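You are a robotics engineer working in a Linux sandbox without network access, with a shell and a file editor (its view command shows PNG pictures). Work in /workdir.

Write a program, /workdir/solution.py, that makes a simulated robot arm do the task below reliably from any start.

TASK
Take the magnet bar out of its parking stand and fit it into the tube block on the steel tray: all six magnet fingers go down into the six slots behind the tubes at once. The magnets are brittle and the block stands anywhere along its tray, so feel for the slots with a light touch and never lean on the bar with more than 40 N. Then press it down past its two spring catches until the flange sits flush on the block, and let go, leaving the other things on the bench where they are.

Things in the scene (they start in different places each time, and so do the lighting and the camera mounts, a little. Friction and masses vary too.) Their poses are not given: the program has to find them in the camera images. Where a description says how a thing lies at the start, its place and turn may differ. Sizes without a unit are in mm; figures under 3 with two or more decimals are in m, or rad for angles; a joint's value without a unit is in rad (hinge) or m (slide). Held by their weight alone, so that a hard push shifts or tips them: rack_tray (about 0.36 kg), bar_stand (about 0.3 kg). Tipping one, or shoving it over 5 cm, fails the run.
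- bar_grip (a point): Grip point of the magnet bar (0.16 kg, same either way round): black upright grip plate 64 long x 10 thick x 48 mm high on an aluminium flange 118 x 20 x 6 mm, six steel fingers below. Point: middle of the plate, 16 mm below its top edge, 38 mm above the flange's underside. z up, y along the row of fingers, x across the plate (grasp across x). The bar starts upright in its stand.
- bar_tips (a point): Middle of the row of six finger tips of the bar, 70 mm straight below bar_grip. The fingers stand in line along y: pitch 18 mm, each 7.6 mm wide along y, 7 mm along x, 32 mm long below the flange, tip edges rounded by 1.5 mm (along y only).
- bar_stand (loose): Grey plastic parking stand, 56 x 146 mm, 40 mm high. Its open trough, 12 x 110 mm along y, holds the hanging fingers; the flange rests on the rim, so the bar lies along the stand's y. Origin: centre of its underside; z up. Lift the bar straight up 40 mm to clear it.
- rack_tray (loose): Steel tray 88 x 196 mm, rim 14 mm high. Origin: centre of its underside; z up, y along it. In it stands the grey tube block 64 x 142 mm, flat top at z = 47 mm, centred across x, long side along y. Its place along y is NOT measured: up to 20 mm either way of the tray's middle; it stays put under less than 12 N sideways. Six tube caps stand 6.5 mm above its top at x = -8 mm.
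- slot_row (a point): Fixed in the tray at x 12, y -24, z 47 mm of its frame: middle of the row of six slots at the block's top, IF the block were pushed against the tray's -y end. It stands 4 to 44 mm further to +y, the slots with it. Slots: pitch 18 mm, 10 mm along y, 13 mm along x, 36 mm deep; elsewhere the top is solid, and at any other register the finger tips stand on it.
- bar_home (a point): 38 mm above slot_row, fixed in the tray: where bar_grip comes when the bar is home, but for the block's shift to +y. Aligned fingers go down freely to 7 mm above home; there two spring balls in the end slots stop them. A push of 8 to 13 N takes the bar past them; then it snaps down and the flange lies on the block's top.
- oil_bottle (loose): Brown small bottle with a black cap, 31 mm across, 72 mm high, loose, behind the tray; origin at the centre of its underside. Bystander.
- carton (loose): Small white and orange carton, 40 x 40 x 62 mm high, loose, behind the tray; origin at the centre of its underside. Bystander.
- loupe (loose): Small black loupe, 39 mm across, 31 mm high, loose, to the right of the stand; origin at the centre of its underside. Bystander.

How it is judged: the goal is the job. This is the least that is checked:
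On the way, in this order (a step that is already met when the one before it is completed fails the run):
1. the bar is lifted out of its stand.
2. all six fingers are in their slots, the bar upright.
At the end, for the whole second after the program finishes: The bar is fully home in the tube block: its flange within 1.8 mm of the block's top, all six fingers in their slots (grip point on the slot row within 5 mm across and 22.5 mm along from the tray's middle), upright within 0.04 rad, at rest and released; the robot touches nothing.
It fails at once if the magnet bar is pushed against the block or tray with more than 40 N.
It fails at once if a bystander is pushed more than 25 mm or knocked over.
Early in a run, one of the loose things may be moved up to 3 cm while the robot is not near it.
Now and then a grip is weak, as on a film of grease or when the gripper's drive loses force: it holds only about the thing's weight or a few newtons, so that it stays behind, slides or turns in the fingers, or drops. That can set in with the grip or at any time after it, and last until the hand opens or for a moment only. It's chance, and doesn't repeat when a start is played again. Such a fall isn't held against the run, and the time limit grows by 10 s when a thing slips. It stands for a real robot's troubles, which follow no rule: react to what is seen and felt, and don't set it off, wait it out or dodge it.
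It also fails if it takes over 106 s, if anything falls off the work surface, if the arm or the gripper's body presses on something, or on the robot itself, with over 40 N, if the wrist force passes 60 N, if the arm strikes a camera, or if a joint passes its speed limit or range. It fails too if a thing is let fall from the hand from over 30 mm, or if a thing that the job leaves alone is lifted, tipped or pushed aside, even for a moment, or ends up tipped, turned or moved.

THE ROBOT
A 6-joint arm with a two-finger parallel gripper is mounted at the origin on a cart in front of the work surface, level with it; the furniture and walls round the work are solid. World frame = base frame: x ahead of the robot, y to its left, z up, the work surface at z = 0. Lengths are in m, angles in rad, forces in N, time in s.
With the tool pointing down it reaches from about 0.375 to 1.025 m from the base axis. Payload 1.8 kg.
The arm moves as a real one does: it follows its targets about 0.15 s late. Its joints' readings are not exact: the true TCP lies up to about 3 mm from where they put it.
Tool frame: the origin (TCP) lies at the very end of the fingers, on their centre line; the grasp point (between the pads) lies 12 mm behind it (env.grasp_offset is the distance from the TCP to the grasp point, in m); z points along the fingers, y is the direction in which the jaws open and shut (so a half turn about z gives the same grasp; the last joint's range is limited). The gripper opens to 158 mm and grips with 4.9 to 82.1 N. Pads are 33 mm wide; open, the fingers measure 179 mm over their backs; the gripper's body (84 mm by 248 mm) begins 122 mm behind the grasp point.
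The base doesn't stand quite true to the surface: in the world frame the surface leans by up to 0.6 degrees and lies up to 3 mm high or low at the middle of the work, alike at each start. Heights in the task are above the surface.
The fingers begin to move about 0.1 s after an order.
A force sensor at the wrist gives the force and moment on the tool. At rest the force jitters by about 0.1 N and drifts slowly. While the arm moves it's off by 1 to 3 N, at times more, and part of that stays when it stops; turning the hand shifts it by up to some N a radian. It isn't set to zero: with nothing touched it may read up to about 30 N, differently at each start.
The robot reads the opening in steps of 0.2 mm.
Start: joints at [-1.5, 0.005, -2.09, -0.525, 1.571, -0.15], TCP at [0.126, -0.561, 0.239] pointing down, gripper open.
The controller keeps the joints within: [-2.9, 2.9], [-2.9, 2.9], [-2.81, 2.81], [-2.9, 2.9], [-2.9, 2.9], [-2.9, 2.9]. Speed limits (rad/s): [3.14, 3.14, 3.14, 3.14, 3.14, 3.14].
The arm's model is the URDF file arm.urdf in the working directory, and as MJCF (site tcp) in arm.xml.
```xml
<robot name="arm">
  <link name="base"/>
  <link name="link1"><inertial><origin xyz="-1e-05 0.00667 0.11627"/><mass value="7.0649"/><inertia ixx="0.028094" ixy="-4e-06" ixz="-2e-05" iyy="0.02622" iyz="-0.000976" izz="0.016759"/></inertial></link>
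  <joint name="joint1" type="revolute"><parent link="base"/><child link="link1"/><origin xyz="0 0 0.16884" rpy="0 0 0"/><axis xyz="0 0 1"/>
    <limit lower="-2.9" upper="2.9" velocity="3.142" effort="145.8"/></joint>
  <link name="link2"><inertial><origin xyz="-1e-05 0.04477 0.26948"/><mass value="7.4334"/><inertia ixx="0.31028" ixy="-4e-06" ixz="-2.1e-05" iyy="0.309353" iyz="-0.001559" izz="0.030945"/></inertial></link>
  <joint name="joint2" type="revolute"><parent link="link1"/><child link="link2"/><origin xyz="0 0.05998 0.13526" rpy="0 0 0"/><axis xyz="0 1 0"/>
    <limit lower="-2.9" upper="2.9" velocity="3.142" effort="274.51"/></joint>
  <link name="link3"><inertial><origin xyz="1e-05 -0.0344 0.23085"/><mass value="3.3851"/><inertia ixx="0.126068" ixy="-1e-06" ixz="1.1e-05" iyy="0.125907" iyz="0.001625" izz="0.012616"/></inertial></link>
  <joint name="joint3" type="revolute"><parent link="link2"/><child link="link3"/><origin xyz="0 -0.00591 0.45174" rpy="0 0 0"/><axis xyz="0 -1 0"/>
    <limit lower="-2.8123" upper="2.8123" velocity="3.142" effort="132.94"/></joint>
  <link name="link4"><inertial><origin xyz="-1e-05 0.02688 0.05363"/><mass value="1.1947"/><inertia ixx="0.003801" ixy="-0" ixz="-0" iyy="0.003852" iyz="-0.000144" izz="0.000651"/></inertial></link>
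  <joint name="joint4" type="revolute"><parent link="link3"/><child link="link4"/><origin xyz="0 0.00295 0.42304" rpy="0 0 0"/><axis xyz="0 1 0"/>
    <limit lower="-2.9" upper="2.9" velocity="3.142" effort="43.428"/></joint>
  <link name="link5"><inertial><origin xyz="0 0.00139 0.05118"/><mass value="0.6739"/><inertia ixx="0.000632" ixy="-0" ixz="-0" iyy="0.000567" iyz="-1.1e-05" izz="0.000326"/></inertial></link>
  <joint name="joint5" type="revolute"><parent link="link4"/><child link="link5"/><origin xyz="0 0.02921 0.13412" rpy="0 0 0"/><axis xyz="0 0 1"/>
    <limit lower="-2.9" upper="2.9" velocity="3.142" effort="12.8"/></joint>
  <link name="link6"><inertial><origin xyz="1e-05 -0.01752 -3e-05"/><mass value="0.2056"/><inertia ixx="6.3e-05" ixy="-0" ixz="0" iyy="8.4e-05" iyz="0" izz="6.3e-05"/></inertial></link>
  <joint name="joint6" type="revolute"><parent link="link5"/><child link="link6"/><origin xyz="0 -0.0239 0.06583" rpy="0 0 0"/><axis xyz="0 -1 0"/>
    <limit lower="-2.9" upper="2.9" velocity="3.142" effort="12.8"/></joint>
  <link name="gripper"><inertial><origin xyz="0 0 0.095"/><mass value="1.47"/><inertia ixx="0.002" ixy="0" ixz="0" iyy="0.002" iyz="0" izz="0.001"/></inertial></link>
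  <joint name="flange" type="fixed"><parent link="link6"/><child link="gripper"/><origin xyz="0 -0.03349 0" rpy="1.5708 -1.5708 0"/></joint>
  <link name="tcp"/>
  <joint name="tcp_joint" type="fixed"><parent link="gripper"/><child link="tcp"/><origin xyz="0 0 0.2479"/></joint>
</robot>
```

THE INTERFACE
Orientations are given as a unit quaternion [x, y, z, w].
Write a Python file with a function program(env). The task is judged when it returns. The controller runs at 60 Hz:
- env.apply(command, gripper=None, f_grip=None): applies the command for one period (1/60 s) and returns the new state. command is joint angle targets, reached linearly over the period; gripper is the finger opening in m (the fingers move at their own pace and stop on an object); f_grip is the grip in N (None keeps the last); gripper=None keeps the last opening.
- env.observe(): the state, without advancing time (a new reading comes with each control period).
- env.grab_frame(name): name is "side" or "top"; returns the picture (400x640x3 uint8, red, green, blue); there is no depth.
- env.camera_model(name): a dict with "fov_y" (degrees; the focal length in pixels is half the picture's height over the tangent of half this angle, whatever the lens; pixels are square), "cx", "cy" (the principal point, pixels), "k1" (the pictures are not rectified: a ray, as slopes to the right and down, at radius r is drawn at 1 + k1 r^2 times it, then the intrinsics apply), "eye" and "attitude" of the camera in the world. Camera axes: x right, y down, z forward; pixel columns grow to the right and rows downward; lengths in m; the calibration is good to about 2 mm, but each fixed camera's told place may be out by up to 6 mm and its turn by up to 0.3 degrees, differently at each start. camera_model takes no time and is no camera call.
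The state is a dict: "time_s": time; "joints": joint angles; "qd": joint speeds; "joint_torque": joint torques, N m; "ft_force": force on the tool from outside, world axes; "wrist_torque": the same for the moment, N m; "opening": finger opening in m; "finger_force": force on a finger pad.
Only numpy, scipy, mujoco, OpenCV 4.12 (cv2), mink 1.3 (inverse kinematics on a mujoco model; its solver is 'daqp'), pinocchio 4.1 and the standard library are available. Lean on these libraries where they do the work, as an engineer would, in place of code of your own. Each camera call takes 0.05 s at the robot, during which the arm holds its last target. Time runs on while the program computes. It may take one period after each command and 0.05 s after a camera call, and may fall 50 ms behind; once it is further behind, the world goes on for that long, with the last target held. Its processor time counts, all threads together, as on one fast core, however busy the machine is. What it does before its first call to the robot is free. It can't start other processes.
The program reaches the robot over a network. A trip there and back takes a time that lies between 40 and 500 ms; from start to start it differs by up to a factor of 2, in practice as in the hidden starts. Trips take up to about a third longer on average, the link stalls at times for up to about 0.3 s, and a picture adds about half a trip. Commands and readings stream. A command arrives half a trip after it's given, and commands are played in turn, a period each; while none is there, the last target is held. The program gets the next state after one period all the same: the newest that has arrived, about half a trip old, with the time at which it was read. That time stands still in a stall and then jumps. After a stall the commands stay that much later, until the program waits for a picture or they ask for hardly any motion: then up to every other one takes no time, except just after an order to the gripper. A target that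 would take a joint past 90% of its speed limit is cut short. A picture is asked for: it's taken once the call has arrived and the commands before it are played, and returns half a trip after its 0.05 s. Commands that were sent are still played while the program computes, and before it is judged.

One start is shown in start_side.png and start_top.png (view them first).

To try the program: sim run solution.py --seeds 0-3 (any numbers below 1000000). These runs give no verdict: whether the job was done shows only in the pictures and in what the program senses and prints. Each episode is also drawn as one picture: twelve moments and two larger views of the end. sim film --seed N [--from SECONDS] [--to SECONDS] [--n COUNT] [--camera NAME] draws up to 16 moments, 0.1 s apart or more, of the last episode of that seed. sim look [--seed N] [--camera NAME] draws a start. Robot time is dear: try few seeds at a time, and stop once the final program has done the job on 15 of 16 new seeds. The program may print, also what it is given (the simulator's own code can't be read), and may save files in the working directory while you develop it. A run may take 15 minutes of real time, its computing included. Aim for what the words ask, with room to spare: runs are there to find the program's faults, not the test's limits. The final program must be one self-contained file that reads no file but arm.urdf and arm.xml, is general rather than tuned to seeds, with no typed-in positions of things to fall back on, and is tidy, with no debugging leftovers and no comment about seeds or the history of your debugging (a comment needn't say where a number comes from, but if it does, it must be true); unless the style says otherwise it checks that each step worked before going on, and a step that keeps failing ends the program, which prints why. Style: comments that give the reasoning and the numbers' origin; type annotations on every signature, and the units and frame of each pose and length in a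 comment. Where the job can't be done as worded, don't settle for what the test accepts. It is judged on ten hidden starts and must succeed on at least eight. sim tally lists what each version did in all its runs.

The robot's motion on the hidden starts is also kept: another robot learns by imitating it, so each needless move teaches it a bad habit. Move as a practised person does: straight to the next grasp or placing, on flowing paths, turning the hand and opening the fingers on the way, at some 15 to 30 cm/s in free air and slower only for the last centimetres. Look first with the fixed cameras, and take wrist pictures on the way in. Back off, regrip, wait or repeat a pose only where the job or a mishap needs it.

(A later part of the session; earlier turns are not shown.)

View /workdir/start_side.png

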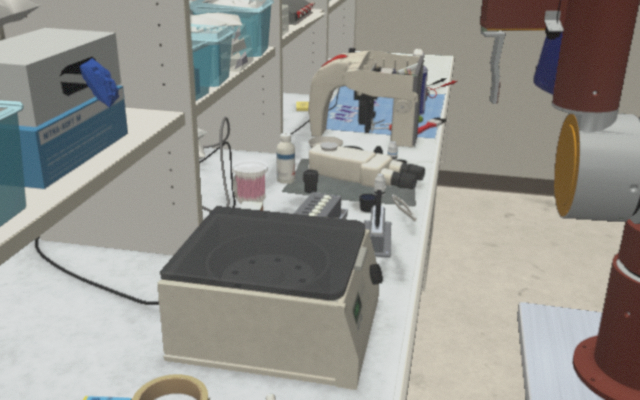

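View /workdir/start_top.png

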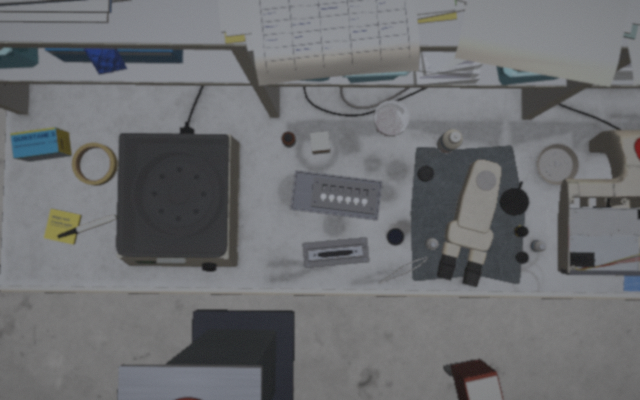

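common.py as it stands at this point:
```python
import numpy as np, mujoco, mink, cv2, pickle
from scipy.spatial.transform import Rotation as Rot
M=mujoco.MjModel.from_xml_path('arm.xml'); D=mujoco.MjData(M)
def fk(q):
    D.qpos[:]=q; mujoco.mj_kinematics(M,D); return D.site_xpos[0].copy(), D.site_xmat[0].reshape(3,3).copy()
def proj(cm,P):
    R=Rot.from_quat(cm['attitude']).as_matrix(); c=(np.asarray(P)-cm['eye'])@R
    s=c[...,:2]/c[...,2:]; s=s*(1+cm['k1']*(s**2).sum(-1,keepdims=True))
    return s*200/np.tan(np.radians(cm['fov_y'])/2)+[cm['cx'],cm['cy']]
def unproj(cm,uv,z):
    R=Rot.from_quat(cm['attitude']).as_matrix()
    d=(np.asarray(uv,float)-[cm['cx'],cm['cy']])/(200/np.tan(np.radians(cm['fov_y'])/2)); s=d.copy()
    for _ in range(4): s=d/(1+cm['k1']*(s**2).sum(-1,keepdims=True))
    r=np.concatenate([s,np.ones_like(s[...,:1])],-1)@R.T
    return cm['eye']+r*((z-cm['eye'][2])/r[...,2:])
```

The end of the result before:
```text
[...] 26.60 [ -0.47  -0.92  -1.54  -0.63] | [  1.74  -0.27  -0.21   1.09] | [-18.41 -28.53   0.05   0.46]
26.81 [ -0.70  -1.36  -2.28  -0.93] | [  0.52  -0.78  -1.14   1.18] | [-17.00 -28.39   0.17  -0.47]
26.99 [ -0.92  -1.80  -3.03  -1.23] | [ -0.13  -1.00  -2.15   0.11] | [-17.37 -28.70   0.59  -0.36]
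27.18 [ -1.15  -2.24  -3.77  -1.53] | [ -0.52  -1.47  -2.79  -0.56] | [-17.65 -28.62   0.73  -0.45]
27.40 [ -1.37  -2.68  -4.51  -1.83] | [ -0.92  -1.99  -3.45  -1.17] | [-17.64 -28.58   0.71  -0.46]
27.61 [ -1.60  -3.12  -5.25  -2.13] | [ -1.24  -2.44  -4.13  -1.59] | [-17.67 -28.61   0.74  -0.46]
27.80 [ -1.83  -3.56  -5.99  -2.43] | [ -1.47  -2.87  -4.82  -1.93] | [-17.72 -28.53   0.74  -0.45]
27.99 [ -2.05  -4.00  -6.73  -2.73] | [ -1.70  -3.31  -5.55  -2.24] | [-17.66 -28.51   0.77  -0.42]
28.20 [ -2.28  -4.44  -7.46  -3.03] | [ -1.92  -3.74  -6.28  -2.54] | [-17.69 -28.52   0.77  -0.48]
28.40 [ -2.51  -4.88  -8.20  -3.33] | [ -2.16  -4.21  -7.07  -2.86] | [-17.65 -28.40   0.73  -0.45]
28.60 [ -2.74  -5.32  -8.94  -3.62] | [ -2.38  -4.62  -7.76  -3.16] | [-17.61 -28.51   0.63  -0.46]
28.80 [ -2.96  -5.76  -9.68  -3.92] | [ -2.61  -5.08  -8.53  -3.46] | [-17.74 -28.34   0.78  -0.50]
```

```bash
cd /workdir; cat > t7.py <<'E'
from common import *
from scipy.signal import lfilter
cm,pics,log=pickle.load(open('data/run_1799213695649347960.pkl','rb'))
np.set_printoptions(suppress=True,linewidth=220,precision=2)
t=np.array([l[2]['time_s'] for l in log]); C=np.array([l[0] for l in log]); Q=np.array([l[2]['joints'] for l in log]); T=np.array([l[2]['joint_torque'] for l in log]);V=np.array([l[2]['qd'] for l in log])
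sel=np.where((t>17.2)&(t<34.2))[0]; off=np.median(t[sel]-sel/60); tc=np.arange(len(t))/60+off
print(np.percentile(t[sel]-tc[sel],[1,25,75,99]))
tt=np.arange(17.3,34.2,1/60); I=lambda X,ts:np.array([np.interp(tt,ts,x) for x in X.T]).T
q=I(Q,t); tau=I(T,t); v=I(V,t)
G=[]
for x in q: D.qpos[:]=x; mujoco.mj_forward(M,D); G.append(D.qfrc_bias.copy())
tau-=np.array(G)
for j in range(5):
    best=None
    for dl in np.arange(0.2,0.5,0.02):
      for tf in (0.001,0.04,0.08,0.12):
        c=I(C,tc+dl)[:,j]; a=np.exp(-1/60/tf); c=lfilter([1-a],[1,-a],c-c[0])+c[0]; e=c-q[:,j]
        A=np.c_[e,np.cumsum(e)/60,np.gradient(e)*60]; n=20; dA=A[n:]-A[:-n]; y=tau[n:,j]-tau[:-n,j]
        k=np.linalg.lstsq(dA,y,rcond=None)[0]; r=np.std(y-dA@k)
        if best is None or r<best[0]: best=(r,np.std(y),dl,tf,k)
    print(j,best,'fric',np.percentile(tau[:,j],[3,97]))
print(np.ptp(Q[:,4])*1e3)
E
python t7.py
```

```text
[-0.03 -0.01  0.    0.01]
0 (np.float64(0.4546876616712513), np.float64(3.2355688053994656), np.float64(0.24), 0.04, array([1969.99, 7238.41,  103.34])) fric [-9.21 10.39]
1 (np.float64(0.60075073949046), np.float64(5.72346898831335), np.float64(0.22), 0.12, array([ 4033.77, 16306.56,   316.49])) fric [-15.39  14.5 ]
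2 (np.float64(0.37253707128318453), np.float64(3.276476516719444), np.float64(0.2), 0.12, array([1719.97, 6950.16,   73.93])) fric [-6.37  8.05]
3 (np.float64(0.14930387167382814), np.float64(0.9894927993372308), np.float64(0.26), 0.08, array([ 666.35, 2634.8 ,   22.28])) fric [-3.24  2.55]
4 (np.float64(0.2268193322249929), np.float64(0.38693790631312314), np.float64(0.3799999999999999), 0.001, array([126.68, 827.39,  -4.51])) fric [-1.14  1.35]
7.094854358726588
```

```bash
cd /workdir; cat > solution.py <<'E'
"""Take the magnet bar out of its stand and seat it in the tube block.

The top camera finds the bar and the row of tube caps. Its told pose can be a centimetre
out at the bench, so each picture with the arm in it is tied to the arm by the orange disc
on top of the wrist. The last millimetres are done by feel.

Units: m, rad, N, s. Unless a comment says otherwise, coordinates are in the world frame.
A planar pose is (x, y, yaw); a hand pose is (x, y, z, yaw) of the TCP with the tool pointing
down and the jaws moving along the direction yaw. The bar's and the slot row's own frames
have y along the row and x across it.
"""
from __future__ import annotations

from typing import Any, Callable, Iterable

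import cv2
import mink
import mujoco
import numpy as np
from scipy.interpolate import BSpline
from scipy.ndimage import map_coordinates
from scipy.optimize import least_squares
from scipy.spatial.transform import Rotation
from scipy.special import ndtr

cv2.setNumThreads(1)

Array = np.ndarray
# Height (m) -> where the rays of some pixels cross that height, (x, y) in a thing's own frame (m).
Cut = Callable[[float], Array]

PERIOD = 1 / 60  # s
UP = np.array([0.0, 0.0, 1.0, 0.0])  # one metre straight up, as a change of hand pose

# From the task's description (m; heights are above the bench).
PITCH = 0.018  # of fingers, slots and tubes
CAP_X = -0.020  # the caps' row in the slot row's frame
CAP_Z = 0.0535  # top of the caps
BLOCK_Z = 0.047  # top of the block
RIM_Z = 0.040  # rim of the stand, on which the flange rests
FLANGE = 0.006  # thickness of the flange
FINGER = 0.032  # length of the magnet fingers
CATCH = 0.007  # the catches stop the bar this far above home
PLATE = np.array([0.010, 0.064])  # the grip plate along the bar's x and y

# Measured in camera pictures of the arm and the room (m).
DISC_UP = 0.350  # the wrist's orange disc lies on the tool axis, this far above the TCP
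DISC_RADIUS = 0.028
SHELF_X = 0.724  # front of the shelf board, which is level with the gripper's body
POST_X, POST_Y = 0.713, -0.195  # front and right side of the upright that carries the shelf

# Fitted to logs of joint torques and angles. The servos act as PI controllers against dry friction.
SERVO_KP = np.array([2000.0, 4000.0, 1750.0, 660.0])  # N m/rad, joints 1 to 4
SERVO_RATE = 4.0  # ki / kp, 1/s
JOINT_FRICTION = np.array([9.0, 14.0, 6.8, 2.7])  # N m

# The hand's tips go this far above the flange's underside (m): 9 mm clear of its top. That
# puts the grip point well between the pads, and a bar that slides in the hand while it is
# pressed soon comes to rest against the tips.
GRIP_UP = 0.015
TOUCH_Z = BLOCK_Z + FINGER + GRIP_UP  # TCP height at which the magnets reach the block's top
HOME_Z = BLOCK_Z + GRIP_UP  # TCP height with the bar home
HOVER_Z = TOUCH_Z + 0.011  # magnets clear of the caps, which stand 6.5 mm high
CLEAR_Z = 0.125  # hand's tips 3 cm above the top of the parked bar

FIRM_GRIP = 40.0  # N
SOFT_GRIP = 12.0  # N: carries the 1.6 N bar, but lets it slide before a knock gets hard
LOOSE_GRIP = 5.0  # N: about the least the gripper gives
TOUCH_FORCE = 2.5  # N: clear of the sensor's drift in slow motion
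PRESS_FORCE = 15.0  # N: the catches give way at 13 N at the most

# Where to try for the slots, (x, y) in the slot row's frame (m). The magnets have +-1.2 mm of
# play along y, more with their rounded tips, and +-3 mm across, so these steps leave no gaps.
TRIES = [np.array([x, y]) for x, y in (
    (0.0, 0.0), (0.0, 0.0025), (0.0, -0.0025), (0.0035, 0.0), (-0.0035, 0.0), (0.0, 0.005), (0.0, -0.005),
    (0.0035, 0.0025), (0.0035, -0.0025), (-0.0035, -0.0025), (-0.0035, 0.0025))]


class Failure(Exception):
    """The job cannot go on."""


class Mishap(Exception):
    """Something went wrong that a new grasp may put right."""


# ---------------------------------------------------------------------------------- shapes

def turn(yaw: float) -> Array:
    """Rotation matrix of the plane."""
    c, s = np.cos(yaw), np.sin(yaw)
    return np.array([[c, -s], [s, c]])


def grid(half: float, step: float) -> Array:
    """Square grid of (x, y) round the origin, in the unit of its arguments."""
    ticks = step * np.arange(-round(half / step), round(half / step) + 1)
    return np.stack(np.meshgrid(ticks, ticks, indexing="ij"), -1)


def box(p: Array, half_x: float, half_y: float, blur: float) -> Array:
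    """How much (0 to 1) a blurred rectangle at the origin covers the points p; all in m."""
    half = np.array([half_x, half_y])
    return (ndtr((half - p) / blur) - ndtr((-half - p) / blur)).prod(-1)


def disc(p: Array, radius: float, blur: float) -> Array:
    """The same for a disc."""
    return ndtr((radius - np.linalg.norm(p, axis=-1)) / blur)


def caps(p: Array, blur: float) -> Array:
    """The same for the six caps: discs with a tab towards -x, sized from pictures."""
    p = p.copy()
    p[..., 1] -= PITCH * np.clip(np.floor(p[..., 1] / PITCH) + 0.5, -2.5, 2.5)
    return np.minimum(1.0, disc(p, 0.0061, blur) + box(p + [0.0082, 0.0], 0.002, 0.0016, blur))


# ---------------------------------------------------------------------------------- vision
# Poses in this section are in the world frame as the camera's told pose has it.

class Camera:
    """Pinhole camera with one radial distortion term."""

    def __init__(self, model: dict[str, Any]) -> None:
        self.eye = np.asarray(model["eye"], float)
        self.axes = Rotation.from_quat(model["attitude"]).as_matrix()
        self.focal = 200 / np.tan(np.radians(model["fov_y"]) / 2)  # pixels; the picture is 400 high
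        self.centre = np.array([model["cx"], model["cy"]])
        self.k1 = model["k1"]

    def project(self, xy: Array, z: float | Array) -> Array:
        """Pixels (column, row) of the points xy at height z (m)."""
        points = np.concatenate([xy, np.broadcast_to(z, xy.shape[:-1])[..., None]], -1)
        local = (points - self.eye) @ self.axes
        ray = local[..., :2] / local[..., 2:]
        return ray * (1 + self.k1 * (ray**2).sum(-1, keepdims=True)) * self.focal + self.centre

    def slopes(self, pixels: Array) -> Array:
        """World (dx/dz, dy/dz) of the pixels' rays."""
        ray = drawn = (pixels - self.centre) / self.focal
        for _ in range(3):
            ray = drawn / (1 + self.k1 * (ray**2).sum(-1, keepdims=True))
        world = np.concatenate([ray, np.ones_like(ray[..., :1])], -1) @ self.axes.T
        return world[..., :2] / world[..., 2:]

    def sample(self, image: Array, xy: Array, z: float) -> Array:
        """The image's values at a grid of points xy at height z (m)."""
        pixels = self.project(xy, z).astype(np.float32)
        return cv2.remap(image, pixels, None, cv2.INTER_LINEAR, borderMode=cv2.BORDER_REPLICATE)


class View:
    """A top picture, less what some convex solids (corner points, m) hide of it."""

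    def __init__(self, camera: Camera, picture: Array, hidden_by: Iterable[Array] = ()) -> None:
        self.camera = camera
        self.rgb = picture.astype(np.float32)
        self.grey = self.rgb.mean(2)
        self.clear = np.ones(self.grey.shape, np.float32)
        for corners in hidden_by:
            pixels = camera.project(corners[:, :2], corners[:, 2]).round().astype(np.int32)
            cv2.fillConvexPoly(self.clear, cv2.convexHull(pixels), 0.0)

    def search(self, image: Array, pattern: Callable[[Array], Array], size: tuple[float, float], z: float,
               near: Array, reach: float, yaws: Iterable[float]) -> Array:
        """Rough planar pose of a flat pattern of half size `size` at height z, within `reach` of
        `near` (all m), by normalised correlation over the part that is not hidden."""
        step, radius = 0.002, float(np.hypot(*size))  # a pixel is about 2 mm at the bench
        points = near[:2] + grid(reach + radius, step)
        seen = np.floor(self.camera.sample(self.clear, points, z) + 0.01)
        plane = self.camera.sample(image, points, z)
        plane = (plane - plane.mean()) * seen
        cell = grid(radius, step)
        all_seen = seen.all()

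        def total(field: Array, kernel: Array) -> Array:
            if field is seen and all_seen:
                return kernel.sum()
            return cv2.matchTemplate(field, kernel, cv2.TM_CCORR)

        best, best_score = near, -np.inf
        for yaw in yaws:
            local = cell @ turn(yaw)
            window = (np.abs(local) <= size).all(-1).astype(np.float32)
            shape = pattern(local).astype(np.float32)
            shape = (shape - shape[window > 0].mean()) / shape[window > 0].std() * window
            count = np.maximum(total(seen, window), 1.0)
            sum_shape, sum_plane = total(seen, shape), total(plane, window)
            # The floors keep a sliver of the pattern, or a patch of mere noise, from scoring well.
            var_shape = np.maximum(total(seen, shape**2) - sum_shape**2 / count, 0.05 * window.sum())
            var_plane = np.maximum(total(plane**2, window) - sum_plane**2 / count, 9.0 * count)
            score = (total(plane, shape) - sum_shape * sum_plane / count) / np.sqrt(var_shape * var_plane)
            i, j = np.unravel_index(score.argmax(), score.shape)
            if score[i, j] > best_score:
                best, best_score = np.r_[points[i + len(cell) // 2, j + len(cell) // 2], yaw], score[i, j]
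        return best

    def fit(self, image: Array, layers: Callable[[Cut, float], list[Array]], inside: Callable[[Array], Array],
            z: float, guess: Array) -> tuple[Array, float]:
        """Refine a planar pose to a fraction of a pixel; also give the share of variance explained.

        The pixels `inside` the thing's outline at height z (m) are modelled as a mix of blurred
        layers. The layers' colours are solved for, so paint and lighting do not matter."""
        camera = self.camera
        pixels = (camera.project(guess[:2], z).round() + grid(60, 1)).reshape(-1, 2).astype(int)
        pixels = pixels[((pixels >= 0) & (pixels < self.grey.shape[::-1])).all(1)]
        pixels = pixels[self.clear[pixels[:, 1], pixels[:, 0]] > 0]
        slopes = camera.slopes(pixels)

        def cutter(pose: Array, rays: Array) -> Cut:
            return lambda height: (camera.eye[:2] + rays * (height - camera.eye[2]) - pose[:2]) @ turn(pose[2])

        used = inside(cutter(guess, slopes)(z))
        if used.sum() < 50:
            return guess, 0.0
        values = image[pixels[used, 1], pixels[used, 0]].reshape(used.sum(), -1).astype(float)
        slopes = slopes[used]
        start = np.r_[guess, 0.002]  # x, y, yaw and blur
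        scale = np.array([0.001, 0.001, 0.02, 0.001])  # a step of about half a pixel in each

        def misfit(steps: Array) -> Array:
            trial = start + scale * (steps - 1)
            basis = np.column_stack([np.ones(len(values))] + layers(cutter(trial, slopes), trial[3]))
            return (values - basis @ np.linalg.lstsq(basis, values, rcond=None)[0]).ravel()

        result = least_squares(misfit, np.ones(4), loss="soft_l1", f_scale=4.0, xtol=1e-3, max_nfev=20)
        return (start + scale * (result.x - 1))[:3], float(1 - np.mean(result.fun**2) / values.var(0).mean())


def find_slots(view: View) -> Array | None:
    """Planar pose of the slot row. The slots barely show, but they lie behind the bright caps."""
    yaws = np.radians(np.arange(-48, 49, 4))
    row = view.search(view.grey, lambda p: caps(p, 0.002), (0.012, 0.060), CAP_Z, view.camera.eye, 0.22, yaws)
    row, quality = view.fit(view.rgb, lambda cut, blur: [caps(cut(CAP_Z), blur)],
                            lambda p: (np.abs(p + [0.003, 0.0]) < [0.012, 0.056]).all(1), CAP_Z, row)
    return np.r_[row[:2] - turn(row[2]) @ [CAP_X, 0.0], row[2]] if quality > 0.8 else None


def find_bar(view: View, near: Array, reach: float) -> Array | None:
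    """Planar pose of the upright bar within `reach` (m) of `near`: a black plate on a bright flange."""
    top = RIM_Z + FLANGE

    def pattern(p: Array) -> Array:
        return box(p, 0.010, 0.059, 0.002) - 3 * box(p, 0.0055, 0.035, 0.002)

    def layers(cut: Cut, blur: float) -> list[Array]:
        # Slices up the plate give its parallax; the gussets and screws are sized from pictures.
        plate = [box(cut(top + up), 0.0045, 0.032, blur) for up in (0.0, 0.016, 0.032, 0.048)]
        gussets = box(cut(top + 0.004), 0.0035, 0.038, blur)
        screws = disc(np.abs(cut(top)) - [0.0, 0.045], 0.002, blur)
        return [box(cut(top), 0.010, 0.059, blur), np.max(plate + [gussets], 0), screws]

    yaws = np.radians(np.arange(-90, 90, 6))
    bar = view.search(view.grey, pattern, (0.014, 0.062), top + 0.02, near, reach, yaws)
    bar, quality = view.fit(view.rgb, layers, lambda p: (np.abs(p) < [0.013, 0.062]).all(1), top, bar)
    return bar if quality > 0.85 else None


def follow_slots(view: View, first: View, slots: Array) -> Array | None:
    """Planar pose of the slot row that was at `slots` in the picture `first`.

    The arm may hide most of the caps by now, so all that shows of the tray is matched."""
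    size = (0.046, 0.090)  # half size of the patch round the block, m
    to_block = np.array([-0.012, 0.0])  # the block's middle in the slot row's frame, m
    block = np.r_[slots[:2] + turn(slots[2]) @ to_block, slots[2]]
    patch = first.camera.sample(first.rgb, block[:2] + grid(0.11, 0.001) @ turn(block[2]).T, BLOCK_Z)

    def looks(p: Array) -> Array:
        index = np.moveaxis(p / 0.001 + len(patch) // 2, -1, 0)
        return np.stack([map_coordinates(patch[..., c], index, order=1, mode="nearest") for c in range(3)], -1)

    def refine(guess: Array) -> tuple[Array, float]:
        return view.fit(view.rgb, lambda cut, _: [looks(cut(BLOCK_Z))],
                        lambda p: (np.abs(p) < size).all(1), BLOCK_Z, guess)

    now, quality = refine(block)
    if quality < 0.9:
        yaws = block[2] + np.radians(np.arange(-12, 13, 4))
        now, quality = refine(view.search(view.grey, lambda p: looks(p).mean(-1), size, BLOCK_Z, block, 0.05, yaws))
    return np.r_[now[:2] - turn(now[2]) @ to_block, now[2]] if quality > 0.6 else None


def camera_error(camera: Camera, picture: Array, centre: Array, heading: float) -> Array:
    """Where the picture has the wrist's disc, less `centre`, where the joints have it: (x, y), m."""
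    view = View(camera, picture)
    orange = view.rgb[..., 1] - view.rgb[..., 2]  # near zero on the red arm and the grey bench

    def rim(p: Array) -> Array:
        # An orange tab that points back along the forearm is left out.
        r = np.linalg.norm(p, axis=1)
        return (np.abs(r - DISC_RADIUS) < 0.008) & (p @ turn(heading)[:, 0] > -0.85 * r)

    seen = view.search(orange, lambda p: disc(p, DISC_RADIUS, 0.002), (0.04, 0.04), centre[2], centre, 0.025, [0.0])
    seen, quality = view.fit(orange, lambda cut, blur: [disc(cut(centre[2]), DISC_RADIUS, blur)], rim, centre[2], seen)
    if quality < 0.7:
        raise Failure("the wrist does not show where the joints put it")
    return seen[:2] - centre[:2]


# ------------------------------------------------------------------------------------- arm

class Arm:
    """Streams hand poses to the robot and keeps its newest state."""

    def __init__(self, env: Any) -> None:
        self.env = env
        model = mujoco.MjModel.from_xml_path("arm.xml")
        self.solver = mink.Configuration(model)
        self.sensed = mink.Configuration(model)
        self.task = mink.FrameTask("tcp", "site", position_cost=1.0, orientation_cost=1.0)
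        self.state = env.observe()
        self.solver.update(np.array(self.state["joints"]))
        self.target = self.pose()  # the hand pose last commanded
        self.opening: float | None = None  # m, as ordered
        self.grip = FIRM_GRIP  # N, as ordered
        self.held_width = 0.0  # m between the pads while the bar is held, else 0
        self.friction = np.zeros(4)  # N m that each servo is taken to hold against friction
        self.kick = np.zeros(4)  # rad added to the joint targets

    def tcp(self) -> mink.SE3:
        """The tool frame according to the joint readings."""
        self.sensed.update(np.array(self.state["joints"]))
        return self.sensed.get_transform_frame_to_world("tcp", "site")

    def pose(self) -> Array:
        """The hand pose according to the joint readings."""
        tcp = self.tcp()
        jaws = -tcp.rotation().as_matrix()[:, 1]
        return np.r_[tcp.translation(), np.arctan2(jaws[1], jaws[0])]

    def step(self, target: Array) -> None:
        """Command a hand pose for one period."""
        c, s = np.cos(target[3]), np.sin(target[3])
        down = mink.SO3.from_matrix(np.array([[s, -c, 0.0], [-c, -s, 0.0], [0.0, 0.0, -1.0]]))
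        self.task.set_target(mink.SE3.from_rotation_and_translation(down, target[:3]))
        before = self.solver.q
        for _ in range(2):
            self.solver.integrate_inplace(mink.solve_ik(self.solver, [self.task], 1.0, "daqp", 1e-9), 1.0)
        command = self.solver.q

        # A joint that reverses sticks until its servo's integrator has crossed the friction band,
        # and the TCP strays by up to 5 mm. So that torque is fed forward, within half a milliradian
        # of travel, as an offset that fades at the rate at which the integrator takes it over.
        friction = self.friction + JOINT_FRICTION * (command - before)[:4] / 0.00025
        friction = np.clip(friction, -JOINT_FRICTION, JOINT_FRICTION)
        self.kick = self.kick * (1 - SERVO_RATE * PERIOD) + 0.85 * (friction - self.friction) / SERVO_KP
        self.friction = friction
        command[:4] += self.kick

        self.target = np.array(target, float)
        self.state = self.env.apply(command, gripper=self.opening, f_grip=self.grip)
        if self.state["opening"] < self.held_width - 0.004:
            raise Mishap("the bar slipped out of the hand")

    def read_friction(self) -> None:
        """At rest the integrators wander within the band: see from the torques where they are."""
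        self.tcp()
        gravity = np.zeros(6)
        mujoco.mj_rne(self.sensed.model, self.sensed.data, 0, gravity)
        self.friction = np.clip((self.state["joint_torque"] - gravity)[:4], -JOINT_FRICTION, JOINT_FRICTION)

    def hold(self, seconds: float) -> Array:
        """Stay put; returns the mean force reading meanwhile (N, world axes)."""
        forces = []
        for _ in range(round(seconds / PERIOD)):
            self.step(self.target)
            forces.append(self.state["ft_force"])
        return np.mean(forces, 0)

    def path(self, corners: list[Array], speed: float) -> Array:
        """Hand poses, one a period, along a spline that rounds off `corners` and ends on the last.

        The timing is minimum jerk, with a peak of `speed` (m/s) or of 1 m/s^2."""
        points = np.array([self.target] + corners)
        degree = min(3, len(points) - 1)
        knots = np.r_[np.zeros(degree), np.linspace(0, 1, len(points) - degree + 1), np.ones(degree)]
        curve = BSpline(knots, points, degree)(np.linspace(0, 1, 200))
        # A turn counts as the way that the ends of the gripper's body go, 0.124 m from its axis.
        along = np.r_[0, np.cumsum(np.linalg.norm(np.diff(curve, axis=0) * [1, 1, 1, 0.124], axis=1))]
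        seconds = max(1.875 * along[-1] / speed, np.sqrt(5.77 * along[-1]), 0.1)
        u = np.linspace(0, 1, round(seconds / PERIOD) + 1)[1:]
        gone = along[-1] * u**3 * (10 - 15 * u + 6 * u**2)
        return np.column_stack([np.interp(gone, along, column) for column in curve.T])

    def move(self, corners: list[Array], speed: float) -> None:
        """Follow such a path."""
        for target in self.path(corners, speed):
            self.step(target)

    def lower(self, floor: float, speed: float, lead: float, limit: float, zero: Array) -> bool:
        """Go down at `speed` (m/s) to the TCP height `floor` (m); False if `limit` (N) holds it up.

        A touch is felt some 0.4 s late, too late to stop on. So the target is never more than
        `lead` (m) below the newest measured height: contacts measure 4 to 6.5 N/mm, which bounds
        the force whatever the link does. Meanwhile the hand yields to sideways forces.
        `zero` is the force reading with nothing touched (N, world axes)."""
        force, pace, held_up = np.zeros(3), 0.0, 0.0
        for _ in range(round(15.0 / PERIOD)):
            height = self.pose()[2]
            force += 0.25 * (self.state["ft_force"] - zero - force)  # smooths over four periods
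            held_up = held_up + PERIOD if force[2] > limit else 0.0
            if held_up > 0.35:
                return False
            if height < floor:
                return True
            # Ease off as the lead or the force runs out.
            room = self.target[2] - (height - lead)
            wanted = min(speed, 12.0 * room) if force[2] < limit + 1.0 else 0.0
            pace += 0.3 * (max(wanted, 0.0) - pace)
            sideways = force[:2] * max(0.0, 1 - 1.0 / max(np.linalg.norm(force[:2]), 1e-9))  # 1 N dead band
            self.step(self.target + PERIOD * np.r_[np.clip(0.0008 * sideways, -0.002, 0.002), -pace, 0.0])
        raise Failure("the hand neither gets down nor feels what stops it")

    def outline(self) -> list[Array]:
        """Convex solids (corner points, m) that contain the hand, the forearm and a held bar."""
        pose = self.pose()

        def solid(x: tuple[float, float], y: tuple[float, float], z: tuple[float, float], yaw: float) -> Array:
            corners = np.stack(np.meshgrid(x, y, z), -1).reshape(-1, 3)  # m from the TCP
            return pose[:3] + np.c_[corners[:, :2] @ turn(yaw).T, corners[:, 2]]

        fingers = self.state["opening"] / 2 + 0.025
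        solids = [solid((-0.135, 0.135), (-0.035, 0.035), (0.12, 0.23), pose[3]),  # body
                  solid((-fingers, fingers), (-0.025, 0.025), (0.0, 0.12), pose[3]),
                  solid((-0.025, 0.025), (0.0, 0.085), (0.11, 0.15), pose[3]),  # bracket on its side
                  solid((-0.4, 0.0), (-0.045, 0.045), (0.27, 0.35), self.state["joints"][0]),  # forearm
                  np.vstack([solid((-0.04, 0.04), (-0.017, 0.017), (0.23, 0.35), a)  # wrist
                             for a in np.arange(4) * np.pi / 4])]
        if self.held_width:
            by_ends = self.held_width > PLATE.mean()
            solids.append(solid((-0.018, 0.018), (-0.068, 0.068), (-0.05, 0.0), pose[3] + by_ends * np.pi / 2))
        return solids


# ------------------------------------------------------------------------------------- job

class Job:
    """The steps of the job. `bar` and `slots` are planar poses as the camera sees them;
    less `error` they are in the world frame as the joint readings have it."""

    def __init__(self, env: Any) -> None:
        self.env = env
        self.camera = Camera(env.camera_model("top"))
        for _ in range(3):
            self.first = View(self.camera, env.grab_frame("top"))
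            slots, bar = find_slots(self.first), find_bar(self.first, self.camera.eye, 0.22)
            if slots is not None and bar is not None:
                break
        else:
            raise Failure("the bar or the tube caps are not to be seen")
        self.first_slots, self.slots, self.bar = slots, slots, bar
        self.arm = Arm(env)
        self.error = np.zeros(2)  # (x, y), m
        self.in_hand = np.zeros(2)  # the bar's middle from the TCP, in the bar's frame, m
        self.by_ends = False  # whether the plate is taken by its ends instead of across x
        self.zero = np.zeros(3)  # force reading with the bar hanging free, N

    def look(self) -> View:
        """Take a picture with the arm at rest; update the camera's error and the slots' pose."""
        arm = self.arm
        picture = self.env.grab_frame("top")
        arm.state = self.env.observe()
        arm.read_friction()
        centre = arm.tcp().apply(np.array([0.0, 0.0, -DISC_UP]))
        self.error = camera_error(self.camera, picture, centre, arm.state["joints"][0])
        view = View(self.camera, picture, [solid + np.r_[self.error, 0.0] for solid in arm.outline()])
        slots = follow_slots(view, self.first, self.first_slots)
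        if slots is not None:  # else too much is hidden, and the last sighting stands
            self.slots = slots
        return view

    def shelf_gap(self) -> float:
        """Room (m) between the shelf and the gripper's body, over the slots with the jaws across x."""
        front = np.array([[0.124, 0.042], [0.124, -0.042]])  # the body's corners in the slot row's frame
        corners = self.slots[:2] - self.error + front @ turn(self.slots[2]).T
        by_post = corners[:, 1].max() > POST_Y - 0.010
        return (POST_X if by_post else SHELF_X) - corners[:, 0].max()

    def hand_at(self, thing: Array, offset: Array, z: float) -> Array:
        """Hand pose at height z (m) for a planar pose as seen, plus `offset` (m) in its own frame."""
        xy = thing[:2] - self.error + turn(thing[2]) @ offset
        return np.r_[xy, z, thing[2] + self.by_ends * np.pi / 2]

    def approach(self) -> None:
        """Go to the bar, and look again from just short of it: it may have been moved."""
        arm = self.arm
        # The jaws go across x. But the body then reaches 124 mm towards the shelf, and with the tray
        # far back it would strike it: there the plate is taken by its ends, the body along the shelf.
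        # The 8 mm are for the errors of the joint readings, the path and the shelf's measured place.
        self.by_ends = self.shelf_gap() < 0.008
        arm.opening = PLATE[int(self.by_ends)] + 0.050
        # From here (m, on the side the arm comes from) the hand does not hide the bar.
        short = [-0.095, -0.085] if self.by_ends else [-0.060, -0.105]
        arm.move([np.r_[self.bar[:2] + short, CLEAR_Z + 0.005, self.by_ends * np.pi / 2]], 0.40)
        arm.hold(0.25)
        for reach in (0.045, 0.045, 0.2):
            bar = find_bar(self.look(), self.bar, reach)
            if bar is not None:
                still = np.linalg.norm(bar[:2] - self.bar[:2]) < 0.002
                self.bar = bar
                if still:
                    break
        if bar is None:
            raise Failure("the bar is not to be seen standing upright")
        self.by_ends = self.shelf_gap() < 0.008

    def grasp(self) -> Array:
        """Close on the plate; returns the hand pose at which it was taken."""
        arm = self.arm
        width = PLATE[int(self.by_ends)]
        arm.opening, arm.grip = width + 0.050, FIRM_GRIP
        goal = self.hand_at(self.bar, np.zeros(2), RIM_Z + GRIP_UP)
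        above = goal + (CLEAR_Z - goal[2]) * UP
        arm.move([above + 0.01 * UP, above, above - 0.02 * UP, goal], 0.28)
        self.zero = arm.hold(0.1)
        arm.opening = 0.0
        arm.hold(0.3)
        self.look()  # while the jaws close
        for _ in range(round(1.5 / PERIOD)):
            if abs(arm.state["opening"] - width) < 0.003 and arm.state["finger_force"] > 0:
                break
            arm.hold(PERIOD)
        else:
            raise Mishap("the jaws did not close on the plate")
        if not self.by_ends and self.shelf_gap() < 0.004:
            raise Mishap("the tray has been moved too near the shelf for this grasp")
        arm.held_width = width
        # The jaws centre the bar along their travel; the other way it stays where it was seen.
        self.in_hand = (self.bar[:2] - self.error - arm.pose()[:2]) @ turn(self.bar[2])
        self.in_hand[int(self.by_ends)] = 0.0
        return goal

    def carry(self, goal: Array) -> None:
        """Lift the bar straight up and take it in one arc to just above the hand pose `goal`."""
        arm = self.arm
        # The arc is high enough for a bar that has slid most of the way out of the hand. Such a bar
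        # would land early, so on the way down the grip is soft and lets it be pushed back.
        start, high = arm.target, 0.150
        over = goal + (high - goal[2]) * UP
        lift = start + (high - start[2]) * UP
        for target in arm.path([lift - 0.03 * UP, lift, over, over - 0.015 * UP, goal], 0.28):
            if np.linalg.norm((target - goal)[:2]) < 0.02:
                arm.grip = SOFT_GRIP
            arm.step(target)

    def try_slots(self, offset: Array, touch_z: float) -> bool:
        """Feel whether the magnets go in at `offset` (m, slot row's frame) from where the slots are
        seen. `touch_z` is the TCP height (m) at which they would stand on the block."""
        arm = self.arm
        goal = self.hand_at(self.slots, offset - self.in_hand, touch_z + 0.0025)
        lift = max(arm.target[2], goal[2] + 0.001)
        arm.move([arm.target + (lift - arm.target[2]) * UP, goal + (lift - goal[2]) * UP, goal], 0.03)
        return arm.lower(touch_z - 0.0025, 0.004, 0.0018, TOUCH_FORCE, self.zero)

    def press(self) -> float:
        """Push on until the bar resists more than the catches can; returns the TCP height then (m)."""
        # A bar that slides in the hand lets the hand down to the flange before it moves on.
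        if self.arm.lower(BLOCK_Z, 0.012, 0.0045, PRESS_FORCE, self.zero):
            raise Failure("the hand went down past the bar's home without meeting anything")
        return self.arm.pose()[2]

    def reseat(self) -> float:
        """Slide the hand down the plate on to the flange, which undoes any slip along it and shows
        how high the bar really stands; returns the height of the flange's underside (m)."""
        print("the bar may have slid in the hand: feeling for its flange")
        self.arm.grip = LOOSE_GRIP
        height = self.press() - FLANGE
        self.arm.grip = FIRM_GRIP
        return height

    def insert(self) -> None:
        """Find the slots by feel and press the bar home."""
        arm = self.arm
        touch_z, reseated = TOUCH_Z, False
        # While it moves the sensor errs by 3 N or so; much more means that the bar has landed.
        landed = arm.state["ft_force"][2] - self.zero[2] > 4.0
        if not landed:
            self.zero = arm.hold(0.1)
        arm.grip = FIRM_GRIP
        for count, offset in enumerate(TRIES):
            went_in = not landed and self.try_slots(offset, touch_z)
            # The bench's lean and the joint readings put home within 3 mm of where it is expected;
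            # the catches are 7 mm higher.
            if went_in and self.press() < touch_z - FINGER + CATCH / 2:
                return
            stopped_z = arm.pose()[2]
            print(f"try {count + 1}: stopped {1000 * (stopped_z - HOME_Z):.0f} mm above home")
            if landed or went_in or (count == 4 and not reseated):
                flange_z = self.reseat()
                if flange_z < BLOCK_Z + CATCH * 0.7:
                    return
                landed, reseated, touch_z = False, True, TOUCH_Z - GRIP_UP + FLANGE
            else:
                touch_z = stopped_z
        raise Failure("the magnets did not find the slots")

    def let_go(self) -> None:
        """Take the load off, open the jaws and rise clear of the bar."""
        arm = self.arm
        width, arm.held_width = arm.held_width, 0.0
        here = np.r_[arm.pose()[:3], arm.target[3]]
        arm.opening = max(width + 0.030, arm.state["opening"] + 0.020)
        arm.move([here], 0.03)
        for _ in range(round(2.0 / PERIOD)):
            if arm.state["opening"] > arm.opening - 0.018:
                break
            arm.hold(PERIOD)
        else:
            raise Failure("the jaws did not open")
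        arm.move([here + max(CLEAR_Z + 0.005 - here[2], 0.0) * UP], 0.25)

    def attempt(self) -> None:
        """One go at the whole job."""
        arm = self.arm
        self.approach()
        parked = self.grasp()
        self.carry(self.hand_at(self.slots, -self.in_hand, HOVER_Z))
        arm.hold(0.25)
        self.look()
        if not self.by_ends and self.shelf_gap() < 0.002:
            self.carry(parked)
            raise Mishap("the tray has been moved too near the shelf for this grasp")
        self.insert()
        self.let_go()

    def run(self) -> None:
        """Do the job, starting over after a mishap."""
        for _ in range(4):
            try:
                self.attempt()
                print("the bar is home")
                return
            except Mishap as mishap:
                print(f"{mishap}: starting over")
                self.let_go()
        raise Failure("four grasps in a row went wrong")


def program(env: Any) -> None:
    """Entry point."""
    try:
        Job(env).run()
    except Failure as failure:
        print(f"stopped: {failure}")
E
cat > hooks.py <<'E'

def _wrap(cls,name,after=None):
    f=getattr(cls,name)
    def g(self,*a,**k):
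        old=self.env.tag; self.env.tag=name[:6]; r=f(self,*a,**k); self.env.tag=old
        if after: print('  [%.1f] %s'%(self.arm.state['time_s'],name),after(self,r))
        return r
    setattr(cls,name,g)
_mm=lambda x:np.round(np.asarray(x)*1e3,1).tolist()
_wrap(Job,'look',lambda s,r:f'err {_mm(s.error)} slots {_mm(s.slots)} moved {_mm(s.slots-s.first_slots)} gap {_mm(s.shelf_gap())}')
_wrap(Job,'approach',lambda s,r:f'bar {_mm(s.bar)} ends {s.by_ends}')
_wrap(Job,'grasp',lambda s,r:f'in_hand {_mm(s.in_hand)} open {_mm(s.arm.state["opening"])}')
_off=lambda s:_mm((s.arm.pose()-s.hand_at(s.slots,-s.in_hand,0))[:2]@turn(s.slots[2]))
_wrap(Job,'carry'); _wrap(Job,'try_slots',lambda s,r:f'{r} z {_mm(s.arm.pose()[2]-TOUCH_Z)} off {_off(s)}')
_wrap(Job,'press',lambda s,r:f'z {_mm(r-HOME_Z)} off {_off(s)} F {(s.arm.state["ft_force"]-s.zero).round(1)}'); _wrap(Job,'let_go',lambda s,r:'')
E
cat > mk.sh <<'E'
cat solution.py hooks.py $1 rec.py > dev.py
E
python - <<'E'
import solution as S, numpy as np
class E:
    def observe(s): return dict(joints=np.array([-1.5,0.005,-2.09,-0.525,1.571,-0.15]),joint_torque=np.array([0.13,-38.6,23.5,-5.37,0,0]),opening=0.15)
    def apply(s,q,**k): s.q=q; return dict(s.observe(),joints=q)
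for g in ([0.37,-0.21,0.055,2.4],[0.48,-0.37,0.055,2.4],[0.37,-0.21,0.055,-0.8],[0.27,-0.3,0.13,1.57]):
    e=E(); a=S.Arm(e); a.read_friction(); print(a.friction); a.move([np.array(g)],0.4); print(e.q.round(2),a.pose().round(4))
E
sh mk.sh; sim run dev.py --seeds 3-6
```

```text
[  0.13       -13.8369527   -1.01198455  -0.22799613]
[-0.72  0.13 -2.63 -1.18  1.57 -1.55] [ 0.37  -0.21   0.055  2.4  ]
[  0.13       -13.8369527   -1.01198455  -0.22799613]
[-0.8   0.4  -2.18 -1.02  1.57 -1.63] [ 0.48  -0.37   0.055  2.4  ]
[  0.13       -13.8369527   -1.01198455  -0.22799613]
[-0.72  0.13 -2.63 -1.18  1.57  1.65] [ 0.37  -0.21   0.055 -0.8  ]
[  0.13       -13.8369527   -1.01198455  -0.22799613]
[-1.05 -0.2  -2.6  -0.83  1.57 -1.05] [ 0.2698 -0.2997  0.1293  1.57  ]
seed 3: ran (39.53 s, 0.68 s of it while the program computed)
  peaks (forces smoothed over 0.04 s; joint_speed as a share of its limit): {'wrist_N': 14.67, 'joint_speed': 0.3}
  printed:
      [2.5] look err [0.6, -2.4] slots [617.1, -401.2, 37.2] moved [20.1, -8.0, -0.0] gap -18.0
      [2.5] approach bar [455.6, -318.3, -179.3] ends True
      [4.8] look err [-0.0, -3.2] slots [617.2, -401.2, 35.5] moved [20.1, -8.1, -1.7] gap -18.6
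      [4.8] grasp in_hand [-0.2, 0.0] open 63.6
      [7.5] look err [-1.1, -2.6] slots [621.4, -404.1, -33.4] moved [24.4, -10.9, -70.6] gap -23.8
      [10.1] try_slots False z 0.4 off [1.4, -0.4]
    try 1: stopped 32 mm above home
      [10.8] try_slots False z 0.4 off [0.1, 1.5]
    try 2: stopped 32 mm above home
      [12.9] try_slots False z 0.4 off [1.1, -3.3]
    try 3: stopped 32 mm above home
      [13.8] try_slots False z 0.5 off [2.2, -1.6]
    try 4: stopped 33 mm above home
      [16.2] try_slots False z 0.4 off [-2.4, -0.9]
    try 5: stopped 32 mm above home
    the bar may have slid in the hand: feeling for its flange
      [20.8] press z 24.7 off [-1.2, -1.2] F [-1.4  2.2 16. ]
      [21.6] try_slots False z -7.2 off [-1.2, -1.2]
    try 6: stopped 25 mm above home
      [23.4] try_slots False z -7.1 off [-0.1, -5.3]
    try 7: stopped 25 mm above home
      [25.9] try_slots False z -7.2 off [4.8, 2.0]
    try 8: stopped 25 mm above home
      [28.0] try_slots False z -7.2 off [3.6, -2.8]
    try 9: stopped 25 mm above home
      [30.4] try_slots False z -7.1 off [-2.7, -3.7]
    try 10: stopped 25 mm above home
      [32.9] try_slots True z -9.7 off [-3.2, 3.6]
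      [36.9] press z -7.2 off [-1.3, 1.3] F [-2.7  1.2 16. ]
      [38.0] let_go 
    the bar is home
    data/run_1799214424610218890.pkl
seed 4: ran (26.47 s, 0.88 s of it while the program computed)
  peaks (forces smoothed over 0.04 s; joint_speed as a share of its limit): {'wrist_N': 14.73, 'joint_speed': 0.8}
  printed:
      [2.8] look err [-2.0, 6.2] slots [580.0, -315.7, -188.2] moved [0.0, 0.0, 0.0] gap 12.3
      [2.8] approach bar [391.5, -217.8, 372.6] ends False
      [5.2] look err [-2.9, 4.3] slots [598.0, -323.8, -187.8] moved [18.0, -8.0, 0.4] gap -6.6
    the tray has been moved too near the shelf for this grasp: starting over
      [6.3] let_go 
      [8.0] look err [-0.3, 6.2] slots [598.0, -323.8, -187.7] moved [18.0, -8.0, 0.5] gap -4.0
      [8.0] approach bar [390.0, -218.4, 373.2] ends True
      [10.4] look err [-2.9, 4.1] slots [598.0, -323.8, -187.3] moved [18.0, -8.0, 0.9] gap -6.6
      [10.4] grasp in_hand [3.0, 0.0] open 63.6
      [13.4] look err [-6.2, 4.5] slots [596.1, -329.6, -189.1] moved [16.1, -13.9, -0.9] gap -7.9
      [16.0] try_slots False z 0.5 off [1.1, -0.8]
    try 1: stopped 32 mm above home
      [19.0] try_slots True z -2.0 off [0.7, 3.5]
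      [23.8] press z 3.8 off [3.0, 3.5] F [-2.2  0.5 15.9]
      [24.9] let_go 
    the bar is home
    data/run_1799214406775480087.pkl
seed 5: ran (17.03 s, 0.62 s of it while the program computed)
  peaks (forces smoothed over 0.04 s; joint_speed as a share of its limit): {'wrist_N': 17.21, 'joint_speed': 0.4}
  printed:
      [2.8] look err [-0.5, 3.8] slots [589.3, -265.8, -96.1] moved [0.0, 0.0, 0.0] gap 6.8
      [2.8] approach bar [456.4, -363.8, -463.7] ends True
      [5.0] look err [-1.0, 2.6] slots [577.6, -292.1, -98.9] moved [-11.7, -26.2, -2.8] gap 17.9
      [5.0] grasp in_hand [-1.1, 0.0] open 63.6
      [7.5] look err [-2.4, 0.3] slots [577.3, -291.8, -96.1] moved [-12.0, -26.0, -0.0] gap 16.9
      [10.1] try_slots True z -2.5 off [0.0, 0.0]
      [14.4] press z 0.3 off [3.8, -0.8] F [-5.1  2.9 18.3]
      [15.5] let_go 
    the bar is home
    data/run_1799214392104914303.pkl
seed 6: ran (25.87 s, 0.78 s of it while the program computed)
  peaks (forces smoothed over 0.04 s; joint_speed as a share of its limit): {'wrist_N': 16.46, 'joint_speed': 0.31}
  printed:
      [2.7] look err [-0.7, 0.7] slots [553.9, -255.5, -53.0] moved [0.0, 0.0, 0.0] gap 43.4
      [2.7] approach bar [406.5, -330.8, -26.6] ends False
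      [5.0] look err [-1.3, -0.1] slots [577.7, -257.6, -49.8] moved [23.8, -2.1, 3.2] gap 19.0
      [5.0] grasp in_hand [0.0, 0.5] open 9.8
      [7.6] look err [-3.4, -0.6] slots [579.4, -258.4, -87.1] moved [25.5, -2.9, -34.2] gap 13.9
      [10.3] try_slots False z 0.2 off [1.5, -0.6]
    try 1: stopped 32 mm above home
      [11.0] try_slots False z 0.2 off [0.3, 1.7]
    try 2: stopped 32 mm above home
      [13.3] try_slots False z 0.2 off [1.3, -3.4]
    try 3: stopped 32 mm above home
      [16.1] try_slots False z 0.2 off [5.1, -0.4]
    try 4: stopped 32 mm above home
      [18.6] try_slots True z -2.3 off [-3.8, -0.3]
      [23.2] press z 0.2 off [0.4, -0.9] F [-4.3  0.7 15.3]
      [24.3] let_go 
    the bar is home
    data/run_1799214404485227732.pkl
seed 3 drawn, picture: /workdir/pics/film_10_3.png
seed 4 drawn, picture: /workdir/pics/film_10_4.png
seed 5 drawn, picture: /workdir/pics/film_10_5.png
seed 6 drawn, picture: /workdir/pics/film_10_6.png
4 run
```

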